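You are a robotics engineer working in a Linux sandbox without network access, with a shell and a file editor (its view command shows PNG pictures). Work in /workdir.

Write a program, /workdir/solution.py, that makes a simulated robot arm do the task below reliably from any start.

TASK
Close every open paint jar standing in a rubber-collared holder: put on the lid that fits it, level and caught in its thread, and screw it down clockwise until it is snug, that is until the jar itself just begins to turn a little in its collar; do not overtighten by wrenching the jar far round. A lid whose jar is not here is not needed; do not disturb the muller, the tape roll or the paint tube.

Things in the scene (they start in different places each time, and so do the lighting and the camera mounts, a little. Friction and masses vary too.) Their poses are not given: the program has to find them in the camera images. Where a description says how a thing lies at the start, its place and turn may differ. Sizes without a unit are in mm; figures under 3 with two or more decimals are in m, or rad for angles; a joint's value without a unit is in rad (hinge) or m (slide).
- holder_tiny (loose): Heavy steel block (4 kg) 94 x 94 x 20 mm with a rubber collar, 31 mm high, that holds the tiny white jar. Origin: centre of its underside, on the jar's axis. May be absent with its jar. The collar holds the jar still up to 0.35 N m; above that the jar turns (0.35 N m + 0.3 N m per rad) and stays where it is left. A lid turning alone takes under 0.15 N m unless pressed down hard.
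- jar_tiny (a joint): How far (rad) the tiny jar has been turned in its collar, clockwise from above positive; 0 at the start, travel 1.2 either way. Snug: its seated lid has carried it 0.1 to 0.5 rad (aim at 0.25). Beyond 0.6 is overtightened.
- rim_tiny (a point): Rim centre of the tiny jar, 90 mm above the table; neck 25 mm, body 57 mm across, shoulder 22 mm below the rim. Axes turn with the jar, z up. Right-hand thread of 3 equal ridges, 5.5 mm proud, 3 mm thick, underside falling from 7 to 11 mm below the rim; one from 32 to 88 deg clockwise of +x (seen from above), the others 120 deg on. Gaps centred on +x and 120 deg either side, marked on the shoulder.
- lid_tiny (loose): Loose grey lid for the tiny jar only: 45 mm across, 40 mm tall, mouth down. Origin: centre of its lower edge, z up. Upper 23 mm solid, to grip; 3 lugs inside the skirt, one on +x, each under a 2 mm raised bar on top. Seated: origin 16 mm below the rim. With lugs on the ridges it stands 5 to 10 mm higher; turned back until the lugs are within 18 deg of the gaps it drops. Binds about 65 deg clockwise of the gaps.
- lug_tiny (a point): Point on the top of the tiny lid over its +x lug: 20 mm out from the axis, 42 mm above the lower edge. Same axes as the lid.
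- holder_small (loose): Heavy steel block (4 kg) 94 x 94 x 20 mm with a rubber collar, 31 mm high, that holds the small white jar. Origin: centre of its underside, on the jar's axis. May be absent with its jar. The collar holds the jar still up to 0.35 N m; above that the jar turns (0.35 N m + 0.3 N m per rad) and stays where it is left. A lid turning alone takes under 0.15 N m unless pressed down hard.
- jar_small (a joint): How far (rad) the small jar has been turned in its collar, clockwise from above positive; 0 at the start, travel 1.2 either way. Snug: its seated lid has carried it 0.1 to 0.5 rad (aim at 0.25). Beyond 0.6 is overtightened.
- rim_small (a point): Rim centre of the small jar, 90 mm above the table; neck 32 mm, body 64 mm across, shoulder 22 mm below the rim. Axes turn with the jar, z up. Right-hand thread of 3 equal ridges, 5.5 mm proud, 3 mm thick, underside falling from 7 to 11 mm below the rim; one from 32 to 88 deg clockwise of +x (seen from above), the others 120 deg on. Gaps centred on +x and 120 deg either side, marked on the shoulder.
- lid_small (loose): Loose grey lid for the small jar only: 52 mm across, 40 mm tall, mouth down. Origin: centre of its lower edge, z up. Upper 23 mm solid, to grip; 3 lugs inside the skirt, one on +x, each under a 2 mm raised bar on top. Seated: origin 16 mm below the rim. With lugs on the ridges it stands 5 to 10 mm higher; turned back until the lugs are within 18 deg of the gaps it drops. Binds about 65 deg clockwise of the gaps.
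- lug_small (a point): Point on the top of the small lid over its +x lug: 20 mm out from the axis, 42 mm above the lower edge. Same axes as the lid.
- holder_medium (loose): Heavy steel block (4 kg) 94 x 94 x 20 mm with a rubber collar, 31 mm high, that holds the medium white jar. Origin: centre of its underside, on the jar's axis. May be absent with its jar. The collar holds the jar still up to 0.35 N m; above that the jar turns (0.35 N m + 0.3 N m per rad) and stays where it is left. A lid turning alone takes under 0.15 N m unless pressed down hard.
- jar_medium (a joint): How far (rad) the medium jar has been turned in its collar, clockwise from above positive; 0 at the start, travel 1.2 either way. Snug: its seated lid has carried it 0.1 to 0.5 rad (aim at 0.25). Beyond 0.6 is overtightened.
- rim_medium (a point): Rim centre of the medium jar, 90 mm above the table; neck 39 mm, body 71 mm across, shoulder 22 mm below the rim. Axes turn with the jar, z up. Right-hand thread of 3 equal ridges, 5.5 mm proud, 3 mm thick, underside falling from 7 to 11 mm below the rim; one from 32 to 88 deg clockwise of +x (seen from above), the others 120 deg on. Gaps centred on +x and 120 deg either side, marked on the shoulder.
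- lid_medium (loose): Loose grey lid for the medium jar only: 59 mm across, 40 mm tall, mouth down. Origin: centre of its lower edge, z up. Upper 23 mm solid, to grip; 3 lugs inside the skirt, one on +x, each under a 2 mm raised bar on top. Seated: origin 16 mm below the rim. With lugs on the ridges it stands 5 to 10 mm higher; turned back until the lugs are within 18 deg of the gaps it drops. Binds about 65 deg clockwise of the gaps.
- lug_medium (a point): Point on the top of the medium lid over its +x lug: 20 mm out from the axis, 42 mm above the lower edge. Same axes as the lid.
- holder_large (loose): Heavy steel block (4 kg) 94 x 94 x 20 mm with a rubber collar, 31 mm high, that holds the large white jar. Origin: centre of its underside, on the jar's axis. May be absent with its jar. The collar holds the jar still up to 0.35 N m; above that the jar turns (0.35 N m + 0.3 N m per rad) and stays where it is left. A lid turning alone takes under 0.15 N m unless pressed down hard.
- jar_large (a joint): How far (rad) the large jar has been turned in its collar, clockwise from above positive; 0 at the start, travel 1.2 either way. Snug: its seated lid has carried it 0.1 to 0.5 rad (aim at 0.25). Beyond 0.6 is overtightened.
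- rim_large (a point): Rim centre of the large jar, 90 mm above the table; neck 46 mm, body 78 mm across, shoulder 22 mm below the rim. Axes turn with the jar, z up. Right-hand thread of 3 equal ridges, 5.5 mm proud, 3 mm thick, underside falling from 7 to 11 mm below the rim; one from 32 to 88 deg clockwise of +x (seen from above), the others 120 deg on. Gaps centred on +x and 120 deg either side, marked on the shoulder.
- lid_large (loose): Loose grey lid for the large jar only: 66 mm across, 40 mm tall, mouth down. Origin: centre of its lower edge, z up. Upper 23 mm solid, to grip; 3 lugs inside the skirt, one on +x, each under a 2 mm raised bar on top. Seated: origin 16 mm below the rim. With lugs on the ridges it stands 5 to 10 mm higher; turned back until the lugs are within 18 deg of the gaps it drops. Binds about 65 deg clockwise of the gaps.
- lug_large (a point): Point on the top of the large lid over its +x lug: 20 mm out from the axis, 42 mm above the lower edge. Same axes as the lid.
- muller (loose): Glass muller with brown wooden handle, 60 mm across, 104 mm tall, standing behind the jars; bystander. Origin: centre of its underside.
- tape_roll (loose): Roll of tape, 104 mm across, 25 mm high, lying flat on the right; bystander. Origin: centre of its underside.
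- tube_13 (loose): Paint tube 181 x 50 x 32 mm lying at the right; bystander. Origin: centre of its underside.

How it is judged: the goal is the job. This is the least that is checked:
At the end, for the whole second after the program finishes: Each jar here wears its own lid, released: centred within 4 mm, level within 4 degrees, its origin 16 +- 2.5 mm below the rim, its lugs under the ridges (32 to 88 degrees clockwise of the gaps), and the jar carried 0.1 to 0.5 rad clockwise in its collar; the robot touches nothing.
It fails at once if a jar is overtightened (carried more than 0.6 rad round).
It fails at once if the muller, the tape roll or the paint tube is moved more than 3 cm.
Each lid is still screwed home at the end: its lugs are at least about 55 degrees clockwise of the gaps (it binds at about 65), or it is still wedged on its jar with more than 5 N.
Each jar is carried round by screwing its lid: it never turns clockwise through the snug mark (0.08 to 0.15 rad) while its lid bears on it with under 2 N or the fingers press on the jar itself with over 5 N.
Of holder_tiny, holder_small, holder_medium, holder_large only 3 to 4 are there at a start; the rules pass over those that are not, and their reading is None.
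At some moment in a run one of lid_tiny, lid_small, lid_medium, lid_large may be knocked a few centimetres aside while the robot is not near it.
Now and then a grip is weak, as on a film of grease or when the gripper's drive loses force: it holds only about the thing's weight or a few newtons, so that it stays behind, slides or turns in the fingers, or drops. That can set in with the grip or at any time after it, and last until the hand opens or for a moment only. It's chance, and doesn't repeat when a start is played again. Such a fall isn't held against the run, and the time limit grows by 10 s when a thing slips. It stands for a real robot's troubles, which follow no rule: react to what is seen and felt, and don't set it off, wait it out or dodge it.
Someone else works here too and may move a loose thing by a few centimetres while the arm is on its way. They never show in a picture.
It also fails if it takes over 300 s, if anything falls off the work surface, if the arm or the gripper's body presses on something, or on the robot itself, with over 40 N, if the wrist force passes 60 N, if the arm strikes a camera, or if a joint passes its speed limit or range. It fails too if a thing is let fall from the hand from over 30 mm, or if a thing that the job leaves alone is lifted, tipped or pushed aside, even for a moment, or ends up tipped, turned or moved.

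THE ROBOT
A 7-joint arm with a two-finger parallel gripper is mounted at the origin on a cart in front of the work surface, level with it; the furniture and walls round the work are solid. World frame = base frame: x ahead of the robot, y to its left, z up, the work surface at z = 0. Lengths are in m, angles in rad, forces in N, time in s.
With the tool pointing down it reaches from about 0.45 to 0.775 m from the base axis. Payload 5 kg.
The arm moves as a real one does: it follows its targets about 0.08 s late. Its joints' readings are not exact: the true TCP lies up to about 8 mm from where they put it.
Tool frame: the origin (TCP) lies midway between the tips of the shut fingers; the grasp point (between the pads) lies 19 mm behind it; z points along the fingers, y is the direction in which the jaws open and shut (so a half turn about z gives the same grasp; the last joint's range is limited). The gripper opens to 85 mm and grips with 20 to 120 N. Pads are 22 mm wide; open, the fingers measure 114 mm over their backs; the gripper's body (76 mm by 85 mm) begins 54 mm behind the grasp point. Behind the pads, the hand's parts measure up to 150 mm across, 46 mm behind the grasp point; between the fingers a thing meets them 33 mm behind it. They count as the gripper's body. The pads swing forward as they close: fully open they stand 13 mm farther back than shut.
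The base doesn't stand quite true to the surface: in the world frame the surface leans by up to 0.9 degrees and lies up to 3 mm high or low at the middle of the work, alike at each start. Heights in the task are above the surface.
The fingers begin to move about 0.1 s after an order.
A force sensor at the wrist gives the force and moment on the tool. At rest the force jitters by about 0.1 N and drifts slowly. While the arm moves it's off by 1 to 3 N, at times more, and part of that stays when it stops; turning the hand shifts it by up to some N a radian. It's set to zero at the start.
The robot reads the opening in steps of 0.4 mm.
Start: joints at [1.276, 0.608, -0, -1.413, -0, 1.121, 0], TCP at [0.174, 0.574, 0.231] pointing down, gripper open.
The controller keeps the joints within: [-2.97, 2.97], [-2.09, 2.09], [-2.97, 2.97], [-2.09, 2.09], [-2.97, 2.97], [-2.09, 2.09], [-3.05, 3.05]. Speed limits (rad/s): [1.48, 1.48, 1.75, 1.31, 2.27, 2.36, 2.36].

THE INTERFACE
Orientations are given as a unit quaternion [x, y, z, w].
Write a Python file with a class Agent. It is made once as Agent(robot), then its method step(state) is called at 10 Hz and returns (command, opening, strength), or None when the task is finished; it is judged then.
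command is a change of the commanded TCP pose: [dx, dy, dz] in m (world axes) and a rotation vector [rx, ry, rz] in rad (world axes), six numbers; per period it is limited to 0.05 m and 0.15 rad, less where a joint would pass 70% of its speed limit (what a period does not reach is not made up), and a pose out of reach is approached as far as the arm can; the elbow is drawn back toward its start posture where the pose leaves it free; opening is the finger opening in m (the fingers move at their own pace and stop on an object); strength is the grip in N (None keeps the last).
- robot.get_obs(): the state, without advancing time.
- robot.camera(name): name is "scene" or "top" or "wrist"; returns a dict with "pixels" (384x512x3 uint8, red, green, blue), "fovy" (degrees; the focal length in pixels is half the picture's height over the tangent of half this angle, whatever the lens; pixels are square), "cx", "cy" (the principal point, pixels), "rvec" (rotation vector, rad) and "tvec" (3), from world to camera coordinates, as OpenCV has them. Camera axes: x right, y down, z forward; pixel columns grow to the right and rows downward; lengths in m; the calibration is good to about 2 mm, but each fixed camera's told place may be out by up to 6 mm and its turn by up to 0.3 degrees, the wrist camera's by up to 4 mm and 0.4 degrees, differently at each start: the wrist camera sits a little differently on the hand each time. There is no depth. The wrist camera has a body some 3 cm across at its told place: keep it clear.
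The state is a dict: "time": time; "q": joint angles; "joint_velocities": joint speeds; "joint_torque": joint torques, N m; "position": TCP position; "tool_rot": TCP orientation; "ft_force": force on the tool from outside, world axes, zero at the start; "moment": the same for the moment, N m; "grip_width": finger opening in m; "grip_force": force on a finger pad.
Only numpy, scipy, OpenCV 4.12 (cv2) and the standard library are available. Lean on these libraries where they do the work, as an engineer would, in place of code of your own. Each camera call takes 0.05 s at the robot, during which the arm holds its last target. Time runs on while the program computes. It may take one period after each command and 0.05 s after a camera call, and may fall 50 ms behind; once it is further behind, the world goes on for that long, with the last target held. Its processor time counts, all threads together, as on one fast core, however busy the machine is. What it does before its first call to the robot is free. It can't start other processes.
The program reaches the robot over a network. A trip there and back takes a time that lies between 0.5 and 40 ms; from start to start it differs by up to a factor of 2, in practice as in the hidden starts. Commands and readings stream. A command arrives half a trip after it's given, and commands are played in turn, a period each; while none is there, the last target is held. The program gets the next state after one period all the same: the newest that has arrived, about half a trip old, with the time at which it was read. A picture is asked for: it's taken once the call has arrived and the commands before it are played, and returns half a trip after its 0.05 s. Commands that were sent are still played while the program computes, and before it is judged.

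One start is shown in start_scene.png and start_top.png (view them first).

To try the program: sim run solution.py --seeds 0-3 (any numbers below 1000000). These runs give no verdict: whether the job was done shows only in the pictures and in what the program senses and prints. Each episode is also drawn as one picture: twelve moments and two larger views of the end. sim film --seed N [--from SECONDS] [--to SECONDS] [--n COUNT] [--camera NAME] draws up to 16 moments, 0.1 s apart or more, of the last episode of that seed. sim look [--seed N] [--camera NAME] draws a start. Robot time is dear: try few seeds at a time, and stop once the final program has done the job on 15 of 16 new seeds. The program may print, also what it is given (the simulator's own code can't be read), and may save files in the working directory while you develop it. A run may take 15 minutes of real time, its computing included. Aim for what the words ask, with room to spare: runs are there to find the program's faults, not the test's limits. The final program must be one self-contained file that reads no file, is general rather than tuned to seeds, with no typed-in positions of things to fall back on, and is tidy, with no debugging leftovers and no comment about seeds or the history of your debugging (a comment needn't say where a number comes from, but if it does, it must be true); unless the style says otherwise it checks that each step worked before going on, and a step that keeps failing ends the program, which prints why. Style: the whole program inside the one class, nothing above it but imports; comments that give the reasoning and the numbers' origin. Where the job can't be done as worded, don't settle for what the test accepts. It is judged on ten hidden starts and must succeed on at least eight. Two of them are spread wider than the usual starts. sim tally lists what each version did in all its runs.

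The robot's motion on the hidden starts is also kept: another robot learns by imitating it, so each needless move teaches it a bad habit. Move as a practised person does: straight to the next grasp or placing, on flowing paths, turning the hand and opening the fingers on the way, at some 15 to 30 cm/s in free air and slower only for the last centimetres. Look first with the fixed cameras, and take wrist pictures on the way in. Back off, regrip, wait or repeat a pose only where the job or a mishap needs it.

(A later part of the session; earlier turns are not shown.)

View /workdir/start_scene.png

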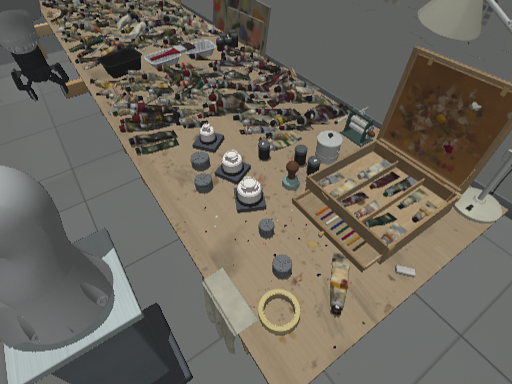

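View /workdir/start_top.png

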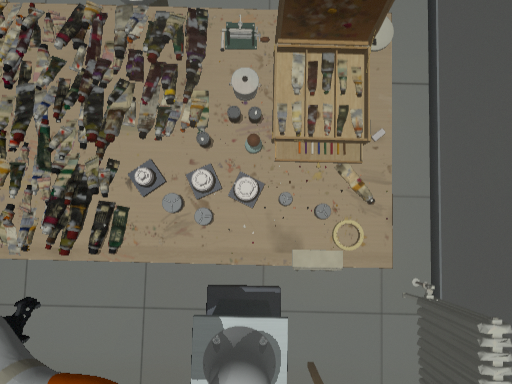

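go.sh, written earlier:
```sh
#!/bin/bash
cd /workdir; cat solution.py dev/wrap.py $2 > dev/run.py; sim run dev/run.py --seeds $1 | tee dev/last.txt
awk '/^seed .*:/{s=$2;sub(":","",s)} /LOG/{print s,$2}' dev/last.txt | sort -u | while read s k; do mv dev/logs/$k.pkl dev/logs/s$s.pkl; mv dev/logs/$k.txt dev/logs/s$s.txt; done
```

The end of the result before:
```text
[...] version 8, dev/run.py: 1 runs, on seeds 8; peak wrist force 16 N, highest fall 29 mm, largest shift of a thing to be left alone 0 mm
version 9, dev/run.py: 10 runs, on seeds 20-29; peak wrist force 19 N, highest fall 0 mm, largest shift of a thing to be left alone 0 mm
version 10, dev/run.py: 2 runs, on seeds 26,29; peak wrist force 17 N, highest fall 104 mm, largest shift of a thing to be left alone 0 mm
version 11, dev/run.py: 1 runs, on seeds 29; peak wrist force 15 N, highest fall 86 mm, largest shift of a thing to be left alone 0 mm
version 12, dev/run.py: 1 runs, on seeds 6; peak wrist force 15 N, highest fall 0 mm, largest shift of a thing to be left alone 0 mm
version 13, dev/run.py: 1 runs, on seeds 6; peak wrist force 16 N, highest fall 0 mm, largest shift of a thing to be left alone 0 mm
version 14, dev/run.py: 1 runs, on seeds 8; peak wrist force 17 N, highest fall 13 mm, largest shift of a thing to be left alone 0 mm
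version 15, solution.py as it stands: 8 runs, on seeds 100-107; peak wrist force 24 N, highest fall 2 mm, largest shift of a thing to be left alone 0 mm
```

```bash
cd /workdir; sed -n 284,560p dev/src.py
```

```bash
cd /workdir; sed -n 560,815p dev/src.py
```

```bash
cd /workdir; dev/go.sh 100; cat dev/logs/s100.txt | cut -c1-220
```

```text
            too_stiff = torque > self.COLLAR_HOLD + self.COLLAR_RATE * (0.45 if threaded else -0.05)
            if slipped or too_stiff:
                break
            # Brisk while the lid runs free, slower from 50 degrees, where it begins to bind.
            pace = min(0.03 * len(torques), 0.09 if gaps - self.aim[3] < np.radians(50) else 0.05)
            yield self.comply(-np.clip(self.aim[3] - end, 0, pace))
        complete = bound and self.aim[3] <= end + 1e-6
        for _ in range(2):  # the arm is still catching up
            yield self.comply(0)
            torques.append(self.moment(lever)[2])
        self.note("tight", gaps - self.aim[3], end, self.depth(jar), self.force(), np.array(torques))
        yield from self.let_go(jar.size)
        # With the fingers off, the reading is the sensor's drift; the collar's law then turns the
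        # peak torque into the jar's angle.
        peak = np.convolve(torques, [0.5, 0.5], "valid").max() - self.moment(lever)[2]
        jar.felt = max(jar.felt, (peak - self.COLLAR_HOLD) / self.COLLAR_RATE)
        self.note("gauge", jar.felt, complete)
        return bool(complete)

    def check_lid(self, jar):
        """Rise from the lid that has been let go or lost, and see where it is."""
        place = self.state["position"]
        self.opening = self.jaw_width(jar.size)
        yield from self.glide(self.at(self.aim, max(self.aim[2], self.CLEAR_H)), self.FAST)
        if np.hypot(*(place - jar.pos)[:2]) < 0.01:
            lid = self.lid_on_jar(self.look(), jar)
            if lid and self.is_seated(lid, jar):
                return lid
        return (yield from self.find_lid(jar.size, place))

    def find_lid(self, size, place):
        """Find a lid near place, on its jar or on the table, or else anywhere by the fixed cameras."""
        # A fallen lid needs a moment to come to rest, and the camera a wider view.
        yield from self.travel(np.r_[place[:2], self.CLEAR_H + 0.02, self.aim[3], 0], 0)
        yield from self.settle()
        view, jar = self.look(), self.jars[size]
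        lid = self.lid_near(view, size, place)
        if not lid and np.hypot(*(place - jar.pos)[:2]) < 0.05:
            lid = self.lid_on_jar(view, jar)
        if lid:
            return lid
        yield from self.travel(self.home, 0)
        yield from self.settle()
        top, side = self.fixed_views()
        lid = self.sort_by_size(top, side, "lid", self.lid_spots(top)).get(size)
        if lid:
            yield from self.travel(self.raised(self.grasp_pose(lid), self.CLEAR_H), 0)
            yield from self.settle()
            lid = self.lid_near(self.look(), size, lid.pos)
        if not lid:
            raise self.Stuck(f"the {self.NAMES[size]} lid is nowhere to be seen mouth down within reach")
        return lid

    def note(self, *a):
        pass

    # ------------------------------------------------------------------ hand and sensor

    def jaw_width(self, size):
        return min(0.085, 2 * self.LID_R[size] + self.JAW_PLAY)

    def grip(self, size):
        """Shut the fingers on a lid. A grip that feels weak is taken again before anything is lifted."""
        self.tare()
        for _ in range(self.TRIES):
            self.opening = 0.0
            yield self.command()  # the fingers start a period late
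            while self.state["grip_force"] < self.LIGHT_GRIP / 2:
                width = self.state["grip_width"]
                yield self.command()
                if self.state["grip_width"] < 2 * self.LID_R[size] - 0.005:
                    raise self.Dropped
                if self.state["grip_width"] > width - 0.0005:
                    break
            if self.state["grip_force"] >= self.LIGHT_GRIP / 2:
                return
            yield from self.let_go(size)
        raise self.Stuck("the fingers do not grip")

    def check_hold(self):
        if self.held and abs(self.state["grip_width"] - 2 * self.LID_R[self.held.size]) > 0.005:
            raise self.Dropped

    def let_go(self, size):
        self.held, self.opening, self.strength = None, self.jaw_width(size), self.LIGHT_GRIP
        for _ in range(20):
            yield self.command()
            if self.state["grip_width"] > 2 * self.LID_R[size] + 0.005:
                return
        raise self.Stuck("the fingers do not open")

    def tare(self):
        self.zero = np.r_[self.state["ft_force"], self.state["moment"]]

    def force(self):
        return self.state["ft_force"] - self.zero[:3]

    def sensor_lever(self):
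        """From the held lid's origin to the wrist sensor."""
        return Rotation.from_quat(self.state["tool_rot"]).apply([0, 0, -self.SENSOR_BACK] - self.held.pos)

    def moment(self, lever):
        """The moment about the point from which lever leads to the sensor."""
        return self.state["moment"] - self.zero[3:] + np.cross(lever, self.force())

    def hang(self):
        """How far the held lid reaches below the TCP."""
        return max(0, self.held.pos[2])

    def depth(self, jar):
        """How far the held lid's lower edge is below the jar's rim."""
        origin = self.state["position"] + Rotation.from_quat(self.state["tool_rot"]).apply(self.held.pos)
        return jar.pos[2] + self.RIM_H - origin[2]

    def comply(self, turn, rise=None):
        """One period of turning about the lid's axis, giving way sideways and keeping the press.
        The gains are low, as a firmly gripped lid pressed down is some 75 N/mm stiff; the dead band
        is about the sensor's drift as the hand turns."""
        force = self.force()
        sideways = force[:2] * max(0, 1 - 2.5 / (np.hypot(*force[:2]) + 1e-9))
        give = np.r_[2e-5 * sideways, 7e-6 * (force[2] - self.PRESS) if rise is None else rise]
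        turned = self.aim + [0, 0, 0, turn, 0]
        swing = self.attitude(self.aim).apply(self.held.pos) - self.attitude(turned).apply(self.held.pos)
        change = np.r_[give + swing, turn, 0]
        # Unsmoothed: a delay here would only raise the forces.
        self.aim, self.recent = self.aim + change, self.recent + change
        return self.command()

    # ------------------------------------------------------------------ motion

    @staticmethod
    def spin(angle):
        return Rotation.from_euler("z", angle).as_matrix()

    @staticmethod
    def wrap(angle, period=2 * np.pi):
        return (angle + period / 2) % period - period / 2

    @staticmethod
    def attitude(pose):
        return Rotation.from_euler("ZYX", [pose[3], pose[4], np.pi])

    def as_pose(self, position, rot):
        yaw = np.arctan2(rot[1, 0], rot[0, 0])
        outward = np.arctan2(position[1], position[0])
        return np.r_[position, outward + self.wrap(yaw - outward), -np.arcsin(rot[2, 0])]

    def pose(self):
        return self.as_pose(self.state["position"], Rotation.from_quat(self.state["tool_rot"]).as_matrix())

    def take_up_pose(self):
        """With the arm at rest, take its reading as the commanded pose."""
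        self.aim = self.pose()
        self.recent = np.tile(self.aim, (len(self.SMOOTHING), 1))
        self.sent = self.aim[:3], Rotation.from_quat(self.state["tool_rot"])

    def off_course(self):
        """In free air the arm settles within 0.1 mm of its command, unless one was clipped."""
        return np.hypot(*(self.state["position"] - self.aim[:3])[:2]) > 0.0015

    def regain(self, goal):
        """What the controller clips is not made up, so start again from where the arm really is."""
        yield from self.wait(3)
        self.take_up_pose()
        yield from self.glide(goal, self.NEAR)
        yield from self.wait(5)
        if self.off_course():
            raise self.Stuck(f"the arm cannot reach {np.round(goal[:3], 3)}")

    @staticmethod
    def at(pose, z):
        return np.r_[pose[:2], z, pose[3:]]

    @staticmethod
    def raised(pose, height):
        return pose + [0, 0, height, 0, 0]

    def command(self):
        self.recent = np.vstack([self.recent[1:], self.aim])
        pose = self.SMOOTHING @ self.recent
        (position, attitude), self.sent = self.sent, (pose[:3], self.attitude(pose))
        return np.r_[pose[:3] - position, (self.sent[1] * attitude.inv()).as_rotvec()], self.opening, self.strength

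    def wait(self, periods):
        for _ in range(periods):
            yield self.command()

    def settle(self):
        yield from self.wait(len(self.SMOOTHING) - 1)

    @staticmethod
    def joint_angles(poses):
        """Joints 1, 2, 4, 6 and 7 with the elbow upright. The links (0.36, 0.42, 0.40 and 0.30 m
        from wrist to TCP) are a KUKA iiwa 14's; they reproduce the start pose in the task."""
        yaw, lean = poses[:, 3], poses[:, 4]
        wrist = poses[:, :3] + 0.30 * np.c_[np.sin(lean) * np.cos(yaw), np.sin(lean) * np.sin(yaw), np.cos(lean)]
        out, up = np.hypot(wrist[:, 0], wrist[:, 1]), wrist[:, 2] - 0.36
        elbow = np.arccos(np.clip((out ** 2 + up ** 2 - 0.42 ** 2 - 0.40 ** 2) / (2 * 0.42 * 0.40), -1, 1))
        shoulder = np.arctan2(out, up) - np.arctan2(0.40 * np.sin(elbow), 0.42 + 0.40 * np.cos(elbow))
        base = np.arctan2(wrist[:, 1], wrist[:, 0])
        return np.c_[base, shoulder, elbow, shoulder + elbow, base - yaw]

    def glide(self, goal, speed, via=()):
        """Move the aim along straight legs, slowly enough that no command is clipped. It does
        not stop at the end: the smoothing carries it on into the next move."""
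        corners = [self.aim, *via, goal]
        path = np.vstack([self.aim] + [np.linspace(a, b, 13)[1:] for a, b in zip(corners, corners[1:])])
        legs = np.diff(path, axis=0)
        needs = np.c_[np.linalg.norm(legs[:, :3], axis=1) / speed, abs(legs[:, 3:]) / self.TURN_RATE,
                      abs(np.diff(self.joint_angles(path), axis=0)) / self.JOINT_RATES]
        times = np.r_[0, np.cumsum(needs.max(1) + 1e-9)]
        for time in np.linspace(0, times[-1], int(np.ceil(times[-1] / self.PERIOD - 0.05)) + 1)[1:]:
            self.aim = np.array([np.interp(time, times, column) for column in path.T])
            yield self.command()
            self.check_hold()
        self.aim = np.array(goal)

    def sink(self, goal, speed):
        """Line up first, then go straight down: a picture taken moving sideways is smeared."""
        yield from self.glide(self.at(goal, max(goal[2], self.aim[2] - speed * self.PERIOD)), 1.5 * self.NEAR)
        yield from self.glide(goal, speed)

    def travel(self, goal, hang):
        """Go straight to goal in plan, turning all along and sloping up or down where there is
        room, at full height beside the jars and beside whatever stands among or behind them.
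        hang is how far the load reaches below the TCP."""
        start = self.aim
        lift = self.at(start, max(start[2], self.LID_H + 0.025 + hang))
        line = np.linspace(lift, goal, 41)
        jars = np.array([jar.pos[:2] for jar in self.jars.values()])
        near = np.linalg.norm(line[:, None, :2] - jars, axis=2).min(1) < 0.115  # a jar, half the hand, 25 mm
        near |= (self.clutter_gap(line[None, :, :3])[0] < 0.08) & (line[:, 0] > jars[:, 0].min() - 0.08)
        via = [lift]
        if near.any():
            via += [self.at(pose, max(pose[2], self.CLEAR_H + hang)) for pose in line[near][[0, -1]]]
        way = np.cumsum(np.linalg.norm(np.diff([lift, *via, goal], axis=0)[:, :3], axis=1)) + 1e-9
        for corner, share in zip(via[1:], way[1:] / way[-1]):
            corner[3:] = start[3:] + share * (goal[3:] - start[3:])
        yield from self.glide(goal, self.FAST, via)

    # ------------------------------------------------------------------ where to put the hand

    @staticmethod
    def tips_back(width):
        """The pads swing on an arc, 13 mm back when fully open."""
        return 0.013 * (width / 0.085) ** 2

    @staticmethod
    def tilt(thing):
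        return np.arccos(np.clip(thing.rot[2, 2], -1, 1))

    def lean_of(self, lid, yaw):
        """The lid's tilt about the jaw axis of a hand at this yaw; under 3 degrees is noise."""
        return np.arctan2(self.ring(yaw) @ lid.rot[:, 2], lid.rot[2, 2]) * (self.tilt(lid) > 0.05)

    def crowding(self, lid, jaws, margin):
        """For each direction of the jaws, the cost of passing a neighbour closer than margin; 6 mm
        short weighs as much as a radian of turning. Seen from above, a fingertip lies within a
        circle of radius 14 mm and a knuckle, at the height of a jar's body, within one of 22 mm."""
        sides = jaws[:, None] * [[-1], [1]]
        tips, knuckles = (lid.pos + sides * (self.opening / 2 + out) for out in (0.006, 0.016))

        def distance(points, thing):
            return np.linalg.norm((points - thing.pos)[..., :2], axis=-1)

        gaps = [np.maximum(self.clutter_gap(tips) - 0.014, -0.004)]  # limited: it may be a stain or a cloth
        gaps += [distance(tips, other) - self.LID_R[size] - 0.014
                 for size, other in self.lids.items() if size != lid.size]
        for jar in self.jars.values():
            beyond_block = np.maximum(abs((tips - jar.pos) @ jar.rot)[..., :2] - self.BLOCK_HALF, 0)
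            gaps.append(np.linalg.norm(beyond_block, axis=-1) - 0.014)
            gaps.append(distance(knuckles, jar) - self.BODY_R[jar.size] - 0.022)
        return (np.maximum(0, margin - np.array(gaps)) ** 2).sum((0, 2)) / 0.006 ** 2

    def grasp_pose(self, lid, keep_yaw=False):
        """Round the lid, with the least turn of the hand that keeps it clear of the neighbours.
        With keep_yaw, the hand is already over it and turns again only for a real need."""
```

```text
        With keep_yaw, the hand is already over it and turns again only for a real need."""
        outward = np.arctan2(lid.pos[1], lid.pos[0])
        yaws = np.r_[self.aim[3], outward + np.radians(np.arange(-120, 121, 5))]
        cost = (yaws - self.aim[3]) ** 2 + (0 if keep_yaw else 0.5) * (yaws - outward) ** 2
        jaw = self.ring(yaws + np.pi / 2)
        if lid.kind == "lid":
            cost += self.crowding(lid, jaw, 0.006 if keep_yaw else 0.016)
        else:
            cost += 20 * np.maximum(0, outward - yaws - 0.9)  # joint 7 needs room to screw
        if self.tilt(lid) > 0.05:
            # The hand leans only about the jaw axis, and best so that the camera goes up.
            cost += 300 * (jaw @ lid.rot[:, 2]) ** 2 + 5 * self.ring(yaws) @ lid.rot[:, 2]
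        # The elbow's limit keeps the wrist 0.41 m from the base axis: lean outward for a nearer lid.
        short = max(0, 0.418 - np.hypot(*lid.pos[:2]))
        cost += 300 * short * (yaws - outward) ** 2
        yaw = yaws[cost.argmin()]
        lean = self.lean_of(lid, yaw) + short / 0.30 / max(np.cos(yaw - outward), 0.5)
        return np.r_[lid.pos + lid.rot[:, 2] * (self.TIP_H - self.tips_back(2 * self.LID_R[lid.size])), yaw, lean]

    def over_jar(self, jar, height):
        """The held lid level on the jar's axis, its edge height above the rim, lugs over the gaps."""
        nearest = self.aim[3] + self.wrap(self.gap_angle(jar) - self.held.angle - self.aim[3], self.PITCH)
        yaws = nearest + self.PITCH * np.arange(-2, 3)
        # Joint 7 ends at 3.05 rad, and screwing may add up to 1.9.
        joint = np.arctan2(jar.pos[1], jar.pos[0]) - yaws
        yaw = yaws[np.argmin(abs(yaws - self.aim[3]) + 20 * np.maximum(0, abs(joint + 0.7) - 1.6))]
        pose = np.r_[jar.pos + jar.rot[:, 2] * self.RIM_H + jar.nudge + self.UP * height, yaw, self.held.lean]
        pose[:3] -= self.attitude(pose).apply(self.held.pos)
        return pose

    # ------------------------------------------------------------------ first look

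    def fixed_views(self):
        return [self.unpack(self.robot.camera(name), 0.7) for name in ("top", "scene")]

    def survey(self):
        top, side = self.fixed_views()
        self.jars = self.sort_by_size(top, side, "jar", self.jar_spots(top))
        if not self.jars:
            raise self.Stuck("no open jar is to be seen")
        for jar in self.jars.values():
            jar.closed = False
            jar.carried = jar.felt = 0.0  # its turn in the collar: best estimate, and by torque alone
            jar.nudge = np.zeros(3)  # correction of its place, learned by touch
            # A fixed camera shows the tick a pixel or two wide, about 0.2 lighter than the block.
            jar.ticks = self.tick_votes(top, jar, 0.2) + self.tick_votes(side, jar.from_side, 0.2)
        self.lids = self.sort_by_size(top, side, "lid", self.lid_spots(top))
        missing = [self.NAMES[size] for size in self.jars if size not in self.lids]
        if missing:
            raise self.Stuck(f"no lid is to be seen for the {' and '.join(missing)} jar")
        self.map_clutter(top)

    def table_map(self, view, height):
        """The picture redrawn on a level plane: world points, lightness, warmth."""
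        grid = np.stack(np.meshgrid(self.MAP_X, self.MAP_Y, [height], indexing="ij"), -1)[:, :, 0]
        return grid, *self.tones(self.sample(view.rgb, self.project(view, grid)))

    def peaks(self, score, grid, count, floor):
        """The best local maxima about within the arm's reach, as (score, place)."""
        reach = np.hypot(grid[..., 0], grid[..., 1])
        top = (score == cv2.dilate(score, np.ones((15, 15)))) & (score > floor) & (reach > 0.36) & (reach < 0.82)
        return sorted(zip(score[top], grid[top] * [1, 1, 0]), key=lambda peak: -peak[0])[:count]

    def jar_spots(self, view):
        """White discs in a dark surround."""
        grid, light, warm = self.table_map(view, self.JAR_SIDE_H)
        distance = np.hypot(*np.mgrid[-17:18, -17:18]) * self.CELL
        disc, surround = distance < 0.028, abs(distance - 0.045) < 0.005
        score = (cv2.filter2D(light - 2 * abs(warm), -1, disc / disc.sum())
                 - cv2.filter2D(light + 2 * warm, -1, surround / surround.sum()))
        return self.peaks(np.minimum(score, 0.5 + 0.01 * score), grid, 6, 0.1)

    def lid_spots(self, view):
        """Circles of a lid's size that are greyer inside than outside, however slightly."""
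        grid, _, warm = self.table_map(view, self.LID_H)
        slopes = np.array(np.gradient(cv2.GaussianBlur(warm, (0, 0), 0.8)))
        slopes /= np.hypot(*slopes) + 0.008
        offsets = np.mgrid[-14:15, -14:15] * self.CELL
        distance = np.hypot(*offsets) + 1e-9
        score = 0
        for radius in self.LID_R:
            band = np.exp(-0.5 * ((distance - radius - 0.001) / 0.002) ** 2)
            votes = [cv2.filter2D(s, -1, o / distance * band / band.sum()) for s, o in zip(slopes, offsets)]
            score = np.maximum(score, sum(votes))
        for jar in self.jars.values():
            score *= np.linalg.norm((grid - jar.pos)[..., :2], axis=-1) > self.BLOCK_HALF + self.LID_R[0] - 0.005
        return self.peaks(score, grid, 7, 0.5)

    def sort_by_size(self, top, side, kind, spots):
        """Fit every size to every spot in both cameras, and deal each size out at most once."""
        def all_sizes(view, guess, span):
            rough = self.search(view, guess, span)
            return [self.fit(view, self.thing(kind, size, rough.pos, rough.rot), 0.001, 0.001, (2, 1.5))
                    for size in range(4)]

        rows, merit = [], []
        for score, place in spots:
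            row = all_sizes(top, self.thing(kind, 1, place), 0.008)
            best = max(row, key=lambda fit: fit.quality)
            if best.quality > 0.45:
                for fit, other in zip(row, all_sizes(side, best, 0.012)):
                    fit.from_side = other
                rows.append(row)
                merit.append([fit.quality + fit.from_side.quality + 2 * score for fit in row])
        self.note("merit", np.reshape(merit, (-1, 4)))
        # Measured merits: jars from 2.0, lids from 3.1. A bottle's top reaches 2.8, so a true lid
        # outbids it; the floor leaves room for one that stands among the clutter.
        merit = np.maximum(np.reshape(merit, (-1, 4)) - (1.5 if kind == "jar" else 2.3), 0)
        pairs = zip(*linear_sum_assignment(merit, maximize=True))
        return {int(size): rows[i][size] for i, size in pairs if merit[i, size] > 0}

    def map_clutter(self, view):
        """Distance to whatever else is not the table's colour: tape, tube, muller and the rest."""
        grid, light, warm = self.table_map(view, 0.025)
        light, warm = (tone - np.median(tone[abs(grid[..., 1]) < 0.3]) for tone in (light, warm))
        odd = (abs(warm) > 0.06) | (light > 0.12)  # darker may be only a shadow
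        for thing in (*self.jars.values(), *self.lids.values()):
            radius = 0.08 if thing.kind == "jar" else self.LID_R[thing.size] + 0.01
            odd &= np.linalg.norm((grid - thing.pos)[..., :2], axis=-1) > radius
        odd = cv2.morphologyEx(odd.astype(np.uint8), cv2.MORPH_OPEN, np.ones((3, 3)))  # drop paint specks
        self.clutter = cv2.distanceTransform(1 - odd, cv2.DIST_L2, 5) * self.CELL

    def clutter_gap(self, points):
        return self.sample(self.clutter, (points[..., 1::-1] - [self.MAP_Y[0], self.MAP_X[0]]) / self.CELL)

    # ------------------------------------------------------------------ wrist camera

    def calibrate_wrist(self):
        """Find where the camera really sits on the hand from the edges of the wide-open pads."""
        view = self.unpack(self.robot.camera("wrist"), 1.2)
        tool = Rotation.from_quat(self.state["tool_rot"]).as_matrix()
        view.eye, view.rot = tool.T @ (view.eye - self.state["position"]), tool.T @ view.rot
        self.told_eye, self.told_rot = view.eye, view.rot
        # Ends (mm, tool frame), outward direction and sort of each edge of the pad on +y: the
        # steel's tip and two long sides, the rubber's tip and far side. Width and gap are the
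        # task's; the rest was fitted to wrist pictures.
        pad = [((11, 45, -17), (11, 48.5, -17), (1, 0, 0), self.ANY),
               ((11, 44, -22), (11, 44, -49), (0, -1, 0), self.BRIGHT),
               ((11, 49, -32), (11, 49, -49), (0, 1, 0), self.BRIGHT),
               ((-6, 42.5, -13), (7, 42.5, -13), (0, -1, 0), self.DARK),
               ((-10.9, 42.5, -23), (-10.9, 42.5, -46), (0, -1, 0), self.DARK)]
        points, normals, sorts = [], [], []
        for mirror, (first, last, outward, sort) in itertools.product(([1, 1, 1], [1, -1, 1]), pad):
            line = np.linspace(first, last, 8) * mirror / 1000
            normal = self.normals(view, line, line[-1] - line[0])
            away = self.project(view, line + np.multiply(outward, mirror) / 1000) - self.project(view, line)
            points.append(line)
            normals.append(normal * np.sign((normal * away).sum()))
            sorts += [sort] * 8
        points, normals, sorts = np.vstack(points), np.vstack(normals), np.array(sorts)
        steps = np.arange(-0.007, 0.0071, 0.001)
        shifts = np.stack(np.meshgrid(steps, steps, steps[::2]), -1).reshape(-1, 3)
        view.eye = view.eye - shifts[self.edge_scores(view, points[:, None] + shifts, normals[:, None], sorts).argmax()]
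        for reach in (2.5, 2):
            change, quality = self.solve(view, points, normals, sorts, reach, view.eye, np.zeros(6),
                                         np.repeat([0.004, 1e-6], 3))
            view.eye = view.eye - change[:3]
        self.note("calib", view.eye - self.told_eye, quality)
        if quality < 0.5:
            raise self.Stuck("the wrist camera does not show the finger pads")
        self.true_eye = view.eye

    def look(self):
        """A wrist picture, with the hand's pose at that moment and upright cylinders standing
        for whatever hides part of it."""
        view = self.unpack(self.robot.camera("wrist"), 2.0)
        tool = view.rot @ self.told_rot.T
        tcp = view.eye - tool @ self.told_eye
        view.eye, view.hand = tcp + tool @ self.true_eye, self.as_pose(tcp, tool)
        width = self.state["grip_width"]
        tips = self.tips_back(width)
        parts = [(0, 0.044, 0.070)]
        for side in (-1, 1):
            parts += [(side * (width / 2 + 0.008), 0.015, tips), (side * (width / 2 + 0.014), 0.020, tips + 0.036)]
        for y, radius, back in parts:
            centre = tcp + tool @ [0, y, -back]
            view.screens.append((*centre[:2], radius, centre[2], tcp[2] + 0.12))
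        return view

    @staticmethod
    def screened(view, screens):
        """The same picture, with other things counted as hiding parts of it."""
        return SimpleNamespace(**{**vars(view), "screens": screens})

    def jar_screens(self, but=None):
        return [(*jar.pos[:2], self.BODY_R[jar.size] + 0.002, 0, self.CLOSED_H if jar.closed else self.RIM_H - 0.01)
                for jar in self.jars.values() if jar is not but]

    def lid_screen(self, lid):
        return *lid.pos[:2], self.LID_R[lid.size] + 0.002, lid.pos[2] - 0.002, lid.pos[2] + self.LID_H

    def locate(self, view, thing):
        """Update a jar or a lying lid from a wrist picture. It may have been moved some centimetres."""
        view = self.screened(view, view.screens + self.jar_screens(but=thing))
        for span in (0.016, 0.06):
            found = self.search(view, self.search(view, thing, span), 0.006)
            found = self.fit(view, found, 0.005, 0.004 if self.tilt(thing) < 0.05 else 0.1)
            self.note("locate", thing.kind, thing.size, span, found.pos, found.rot[:2, 2], found.quality, found.seen)
            # A thing of another size fits only some 25 mm too high or too low.
            if found.quality < 0.48 or found.seen < 40 or abs(found.pos[2] - thing.pos[2]) > 0.013:
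                continue
            if thing.kind == "jar":
                moved = np.linalg.norm(found.pos - thing.pos) > 0.025  # and so perhaps turned too
                thing.ticks = thing.ticks * (0.5 if moved else 1) + 3 * self.tick_votes(view, found, 0.5)
                self.note("ticks", thing.ticks)
            else:
                thing.angle, margin = self.bar_angle(view, found)
                self.note("bars", np.degrees(thing.angle), margin)
            thing.pos, thing.rot = found.pos, found.rot
            return True
        return False

    def locate_neighbours(self, view, lid):
        """The fingers pass close to these, and any of them may have been moved."""
        for other in (*self.lids.values(), *self.jars.values()):
            if other is not lid and np.hypot(*(other.pos - lid.pos)[:2]) < 0.14 and not getattr(other, "closed", False):
                self.locate(view, other)

    def best_lid(self, view, guesses, span):
        """The best fit from several guesses, first at their own tilt and then free to tip, if it
        shows the three bars."""
        guesses = [self.search(view, guess, span) for guess in guesses]

        def best_fit(sigma_tilt, reaches):
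            fits = [self.fit(view, guess, 0.01, sigma_tilt, reaches) for guess in guesses]
            for fit, guess in zip(fits, guesses):  # a lid of another size fits only at a wrong height
                fit.quality *= abs(fit.pos[2] - guess.pos[2]) < 0.013 + 0.03 * self.tilt(fit) and self.tilt(fit) < 0.7
            return max(fits, key=lambda fit: fit.quality * min(fit.seen, 60))

        # The chamfer's edge moves with the light, so even a true fit may match only two edges of three.
        lid = best_fit(0.003, (5, 3, 2))
        if lid.quality < 0.6:
            tilted = best_fit(0.3, (12, 8, 5, 3, 2))
            self.note("tilted", lid.quality, tilted.quality, tilted.rot[:2, 2])
            if tilted.quality > lid.quality + 0.12:
                lid = tilted
        lid.angle, margin = self.bar_angle(view, lid)
        self.note("best", lid.kind, lid.pos, lid.rot[:2, 2], lid.quality, lid.seen, np.degrees(lid.angle), margin)
        # In a sharp picture the bars win by about 0.5 to 1, an open jar's ridges by less than 0.3.
        return lid if lid.quality > 0.45 and margin > 0.3 else None

    def lid_on_jar(self, view, jar):
        """The lid seated, on the ridges or askew on the rim. The jar is measured along with it."""
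        level = [self.thing("raised lid", jar.size, jar.pos + self.UP * (self.RIM_H - depth))
                 for depth in (self.SEAT, 0.007, -0.002)]
        askew = [self.thing("raised lid", jar.size, level[1].pos, Rotation.from_rotvec(0.33 * axis).as_matrix())
                 for axis in self.ring(np.arange(8) * np.pi / 4)]
        bare = self.screened(view, [])  # the fingers stand on either side of the lid
        lid = self.best_lid(bare, level[:1], 0.004) or self.best_lid(bare, level + askew, 0.012)
        if lid and np.hypot(*(lid.pos - jar.pos)[:2]) < 0.03:
            self.locate(self.screened(view, view.screens + [self.lid_screen(lid)]), jar)
            return lid
        return None

    def lid_near(self, view, size, place):
        """The lid on the table within some 12 cm of place."""
```

```text
seed 100: ran (17.63 s, 0.81 s of it while the program computed)
  peaks (forces smoothed over 0.04 s; joint_speed as a share of its limit): {'wrist_N': 15.09, 'joint_speed': 0.51}; upsets: ['lid_large knocked at 13.3 s']
  printed:
    LOG 9623463c
    Stopped: the large lid is nowhere to be seen mouth down within reach
    LOG 9623463c
seed 100 drawn, picture: /workdir/pics/film_56_100.png
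1 run
0.0 p1 merit [[1.4698 1.5294 1.858  2.2144]
 [1.8975 2.1039 1.687  1.3341]
 [1.8765 1.4888 1.1277 1.0479]]
0.0 p1 merit [[2.4948 2.593  2.8827 3.2492]
 [2.585  2.8029 3.2159 2.739 ]
 [3.3991 2.6653 2.3836 2.2701]
 [2.5495 3.3983 2.7164 2.442 ]
 [2.5767 2.155  2.1214 2.1922]
 [2.188  1.8924 1.8139 1.9108]]
0.0 p2 calib [ 0.0027 -0.0012  0.0014] 0.8692
3.0 p3 locate lid 3 0.0160 [ 0.4762  0.1909 -0.0012] [0.0006 0.0007] 0.8346 77
3.0 p3 bars 26.0000 0.9903
3.0 p3 locate lid 2 0.0160 [ 0.4307  0.3246 -0.002 ] [0.0012 0.0006] 0.7366 81
3.0 p3 bars 112.0000 0.5946
3.4 p4 locate lid 3 0.0160 [ 0.4757  0.1918 -0.0016] [0.0013 0.0014] 0.8251 78
3.4 p4 bars 28.0000 0.6758
6.6 p5 best raised lid [ 0.5285 -0.254   0.1297] [ 0.0011 -0.0002] 0.8159 79 102.0000 0.6351
6.6 p5 held [-0.0009  0.0004  0.0052] 90.8745 0.0000
6.6 p5 locate jar 3 0.0160 [ 0.5373 -0.2448  0.0015] [-0.0004  0.0008] 0.8775 106
6.6 p5 ticks [-0.16   -0.1598 -0.6419  1.2833]
7.0 p6 best raised lid [ 0.534  -0.2501  0.114 ] [ 0.0006 -0.0004] 0.8203 79 102.0000 0.6223
7.0 p6 held [-0.0007  0.0003  0.005 ] 90.2183 0.0000
7.0 p6 locate jar 3 0.0160 [ 0.5374 -0.2434  0.0015] [0.0001 0.0017] 0.9014 103
7.0 p6 ticks [-0.16   -0.1598 -1.2419  2.4461]
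9.3 p6 contact 0.0147 [-1.2068  0.2901  7.0408] [ 0.0065  0.047  -0.0116]
11.5 p6 tight 1.4028 -1.1698 0.0145 [-0.8406  2.2187  2.463 ] [ 0.     -0.0116  0.1193  0.1113  0.0831  0.0786  0.0715  0.0596  0.0514  0.0449  0.0404  0.0407  0.0358  0.0778  0.1238  0.2016  0.3274  0.3554  0.3664  0.39
11.7 p6 gauge 0.1858 True
11.9 p7 best raised lid [ 0.5372 -0.2427  0.0773] [ 0.0005 -0.0002] 0.7891 79 20.0000 0.1541
11.9 p7 best raised lid [ 0.5372 -0.2427  0.0773] [ 0.0005 -0.0002] 0.7891 79 20.0000 0.1541
12.3 p8 tilted 0.2028 0.3430 [0.1258 0.0242]
12.3 p8 best lid [ 0.5295 -0.2679 -0.0031] [0.1258 0.0242] 0.3430 40 82.0000 0.0503
12.3 p8 best raised lid [ 0.5376 -0.2427  0.0772] [0.0003 0.0002] 0.8850 79 26.0000 0.2836
12.3 p8 best raised lid [ 0.5376 -0.2427  0.0772] [0.0003 0.0002] 0.8850 79 26.0000 0.2836
16.0 p10 merit [[2.4234 2.7969 3.1971 2.7185]
 [3.3906 2.6615 2.3939 2.26  ]
 [2.5481 3.3913 2.7103 2.427 ]
 [2.4787 2.1281 2.1733 2.2254]
 [2.1743 1.8804 1.8207 1.8303]
 [1.953  1.8929 1.8459 1.6879]]
```

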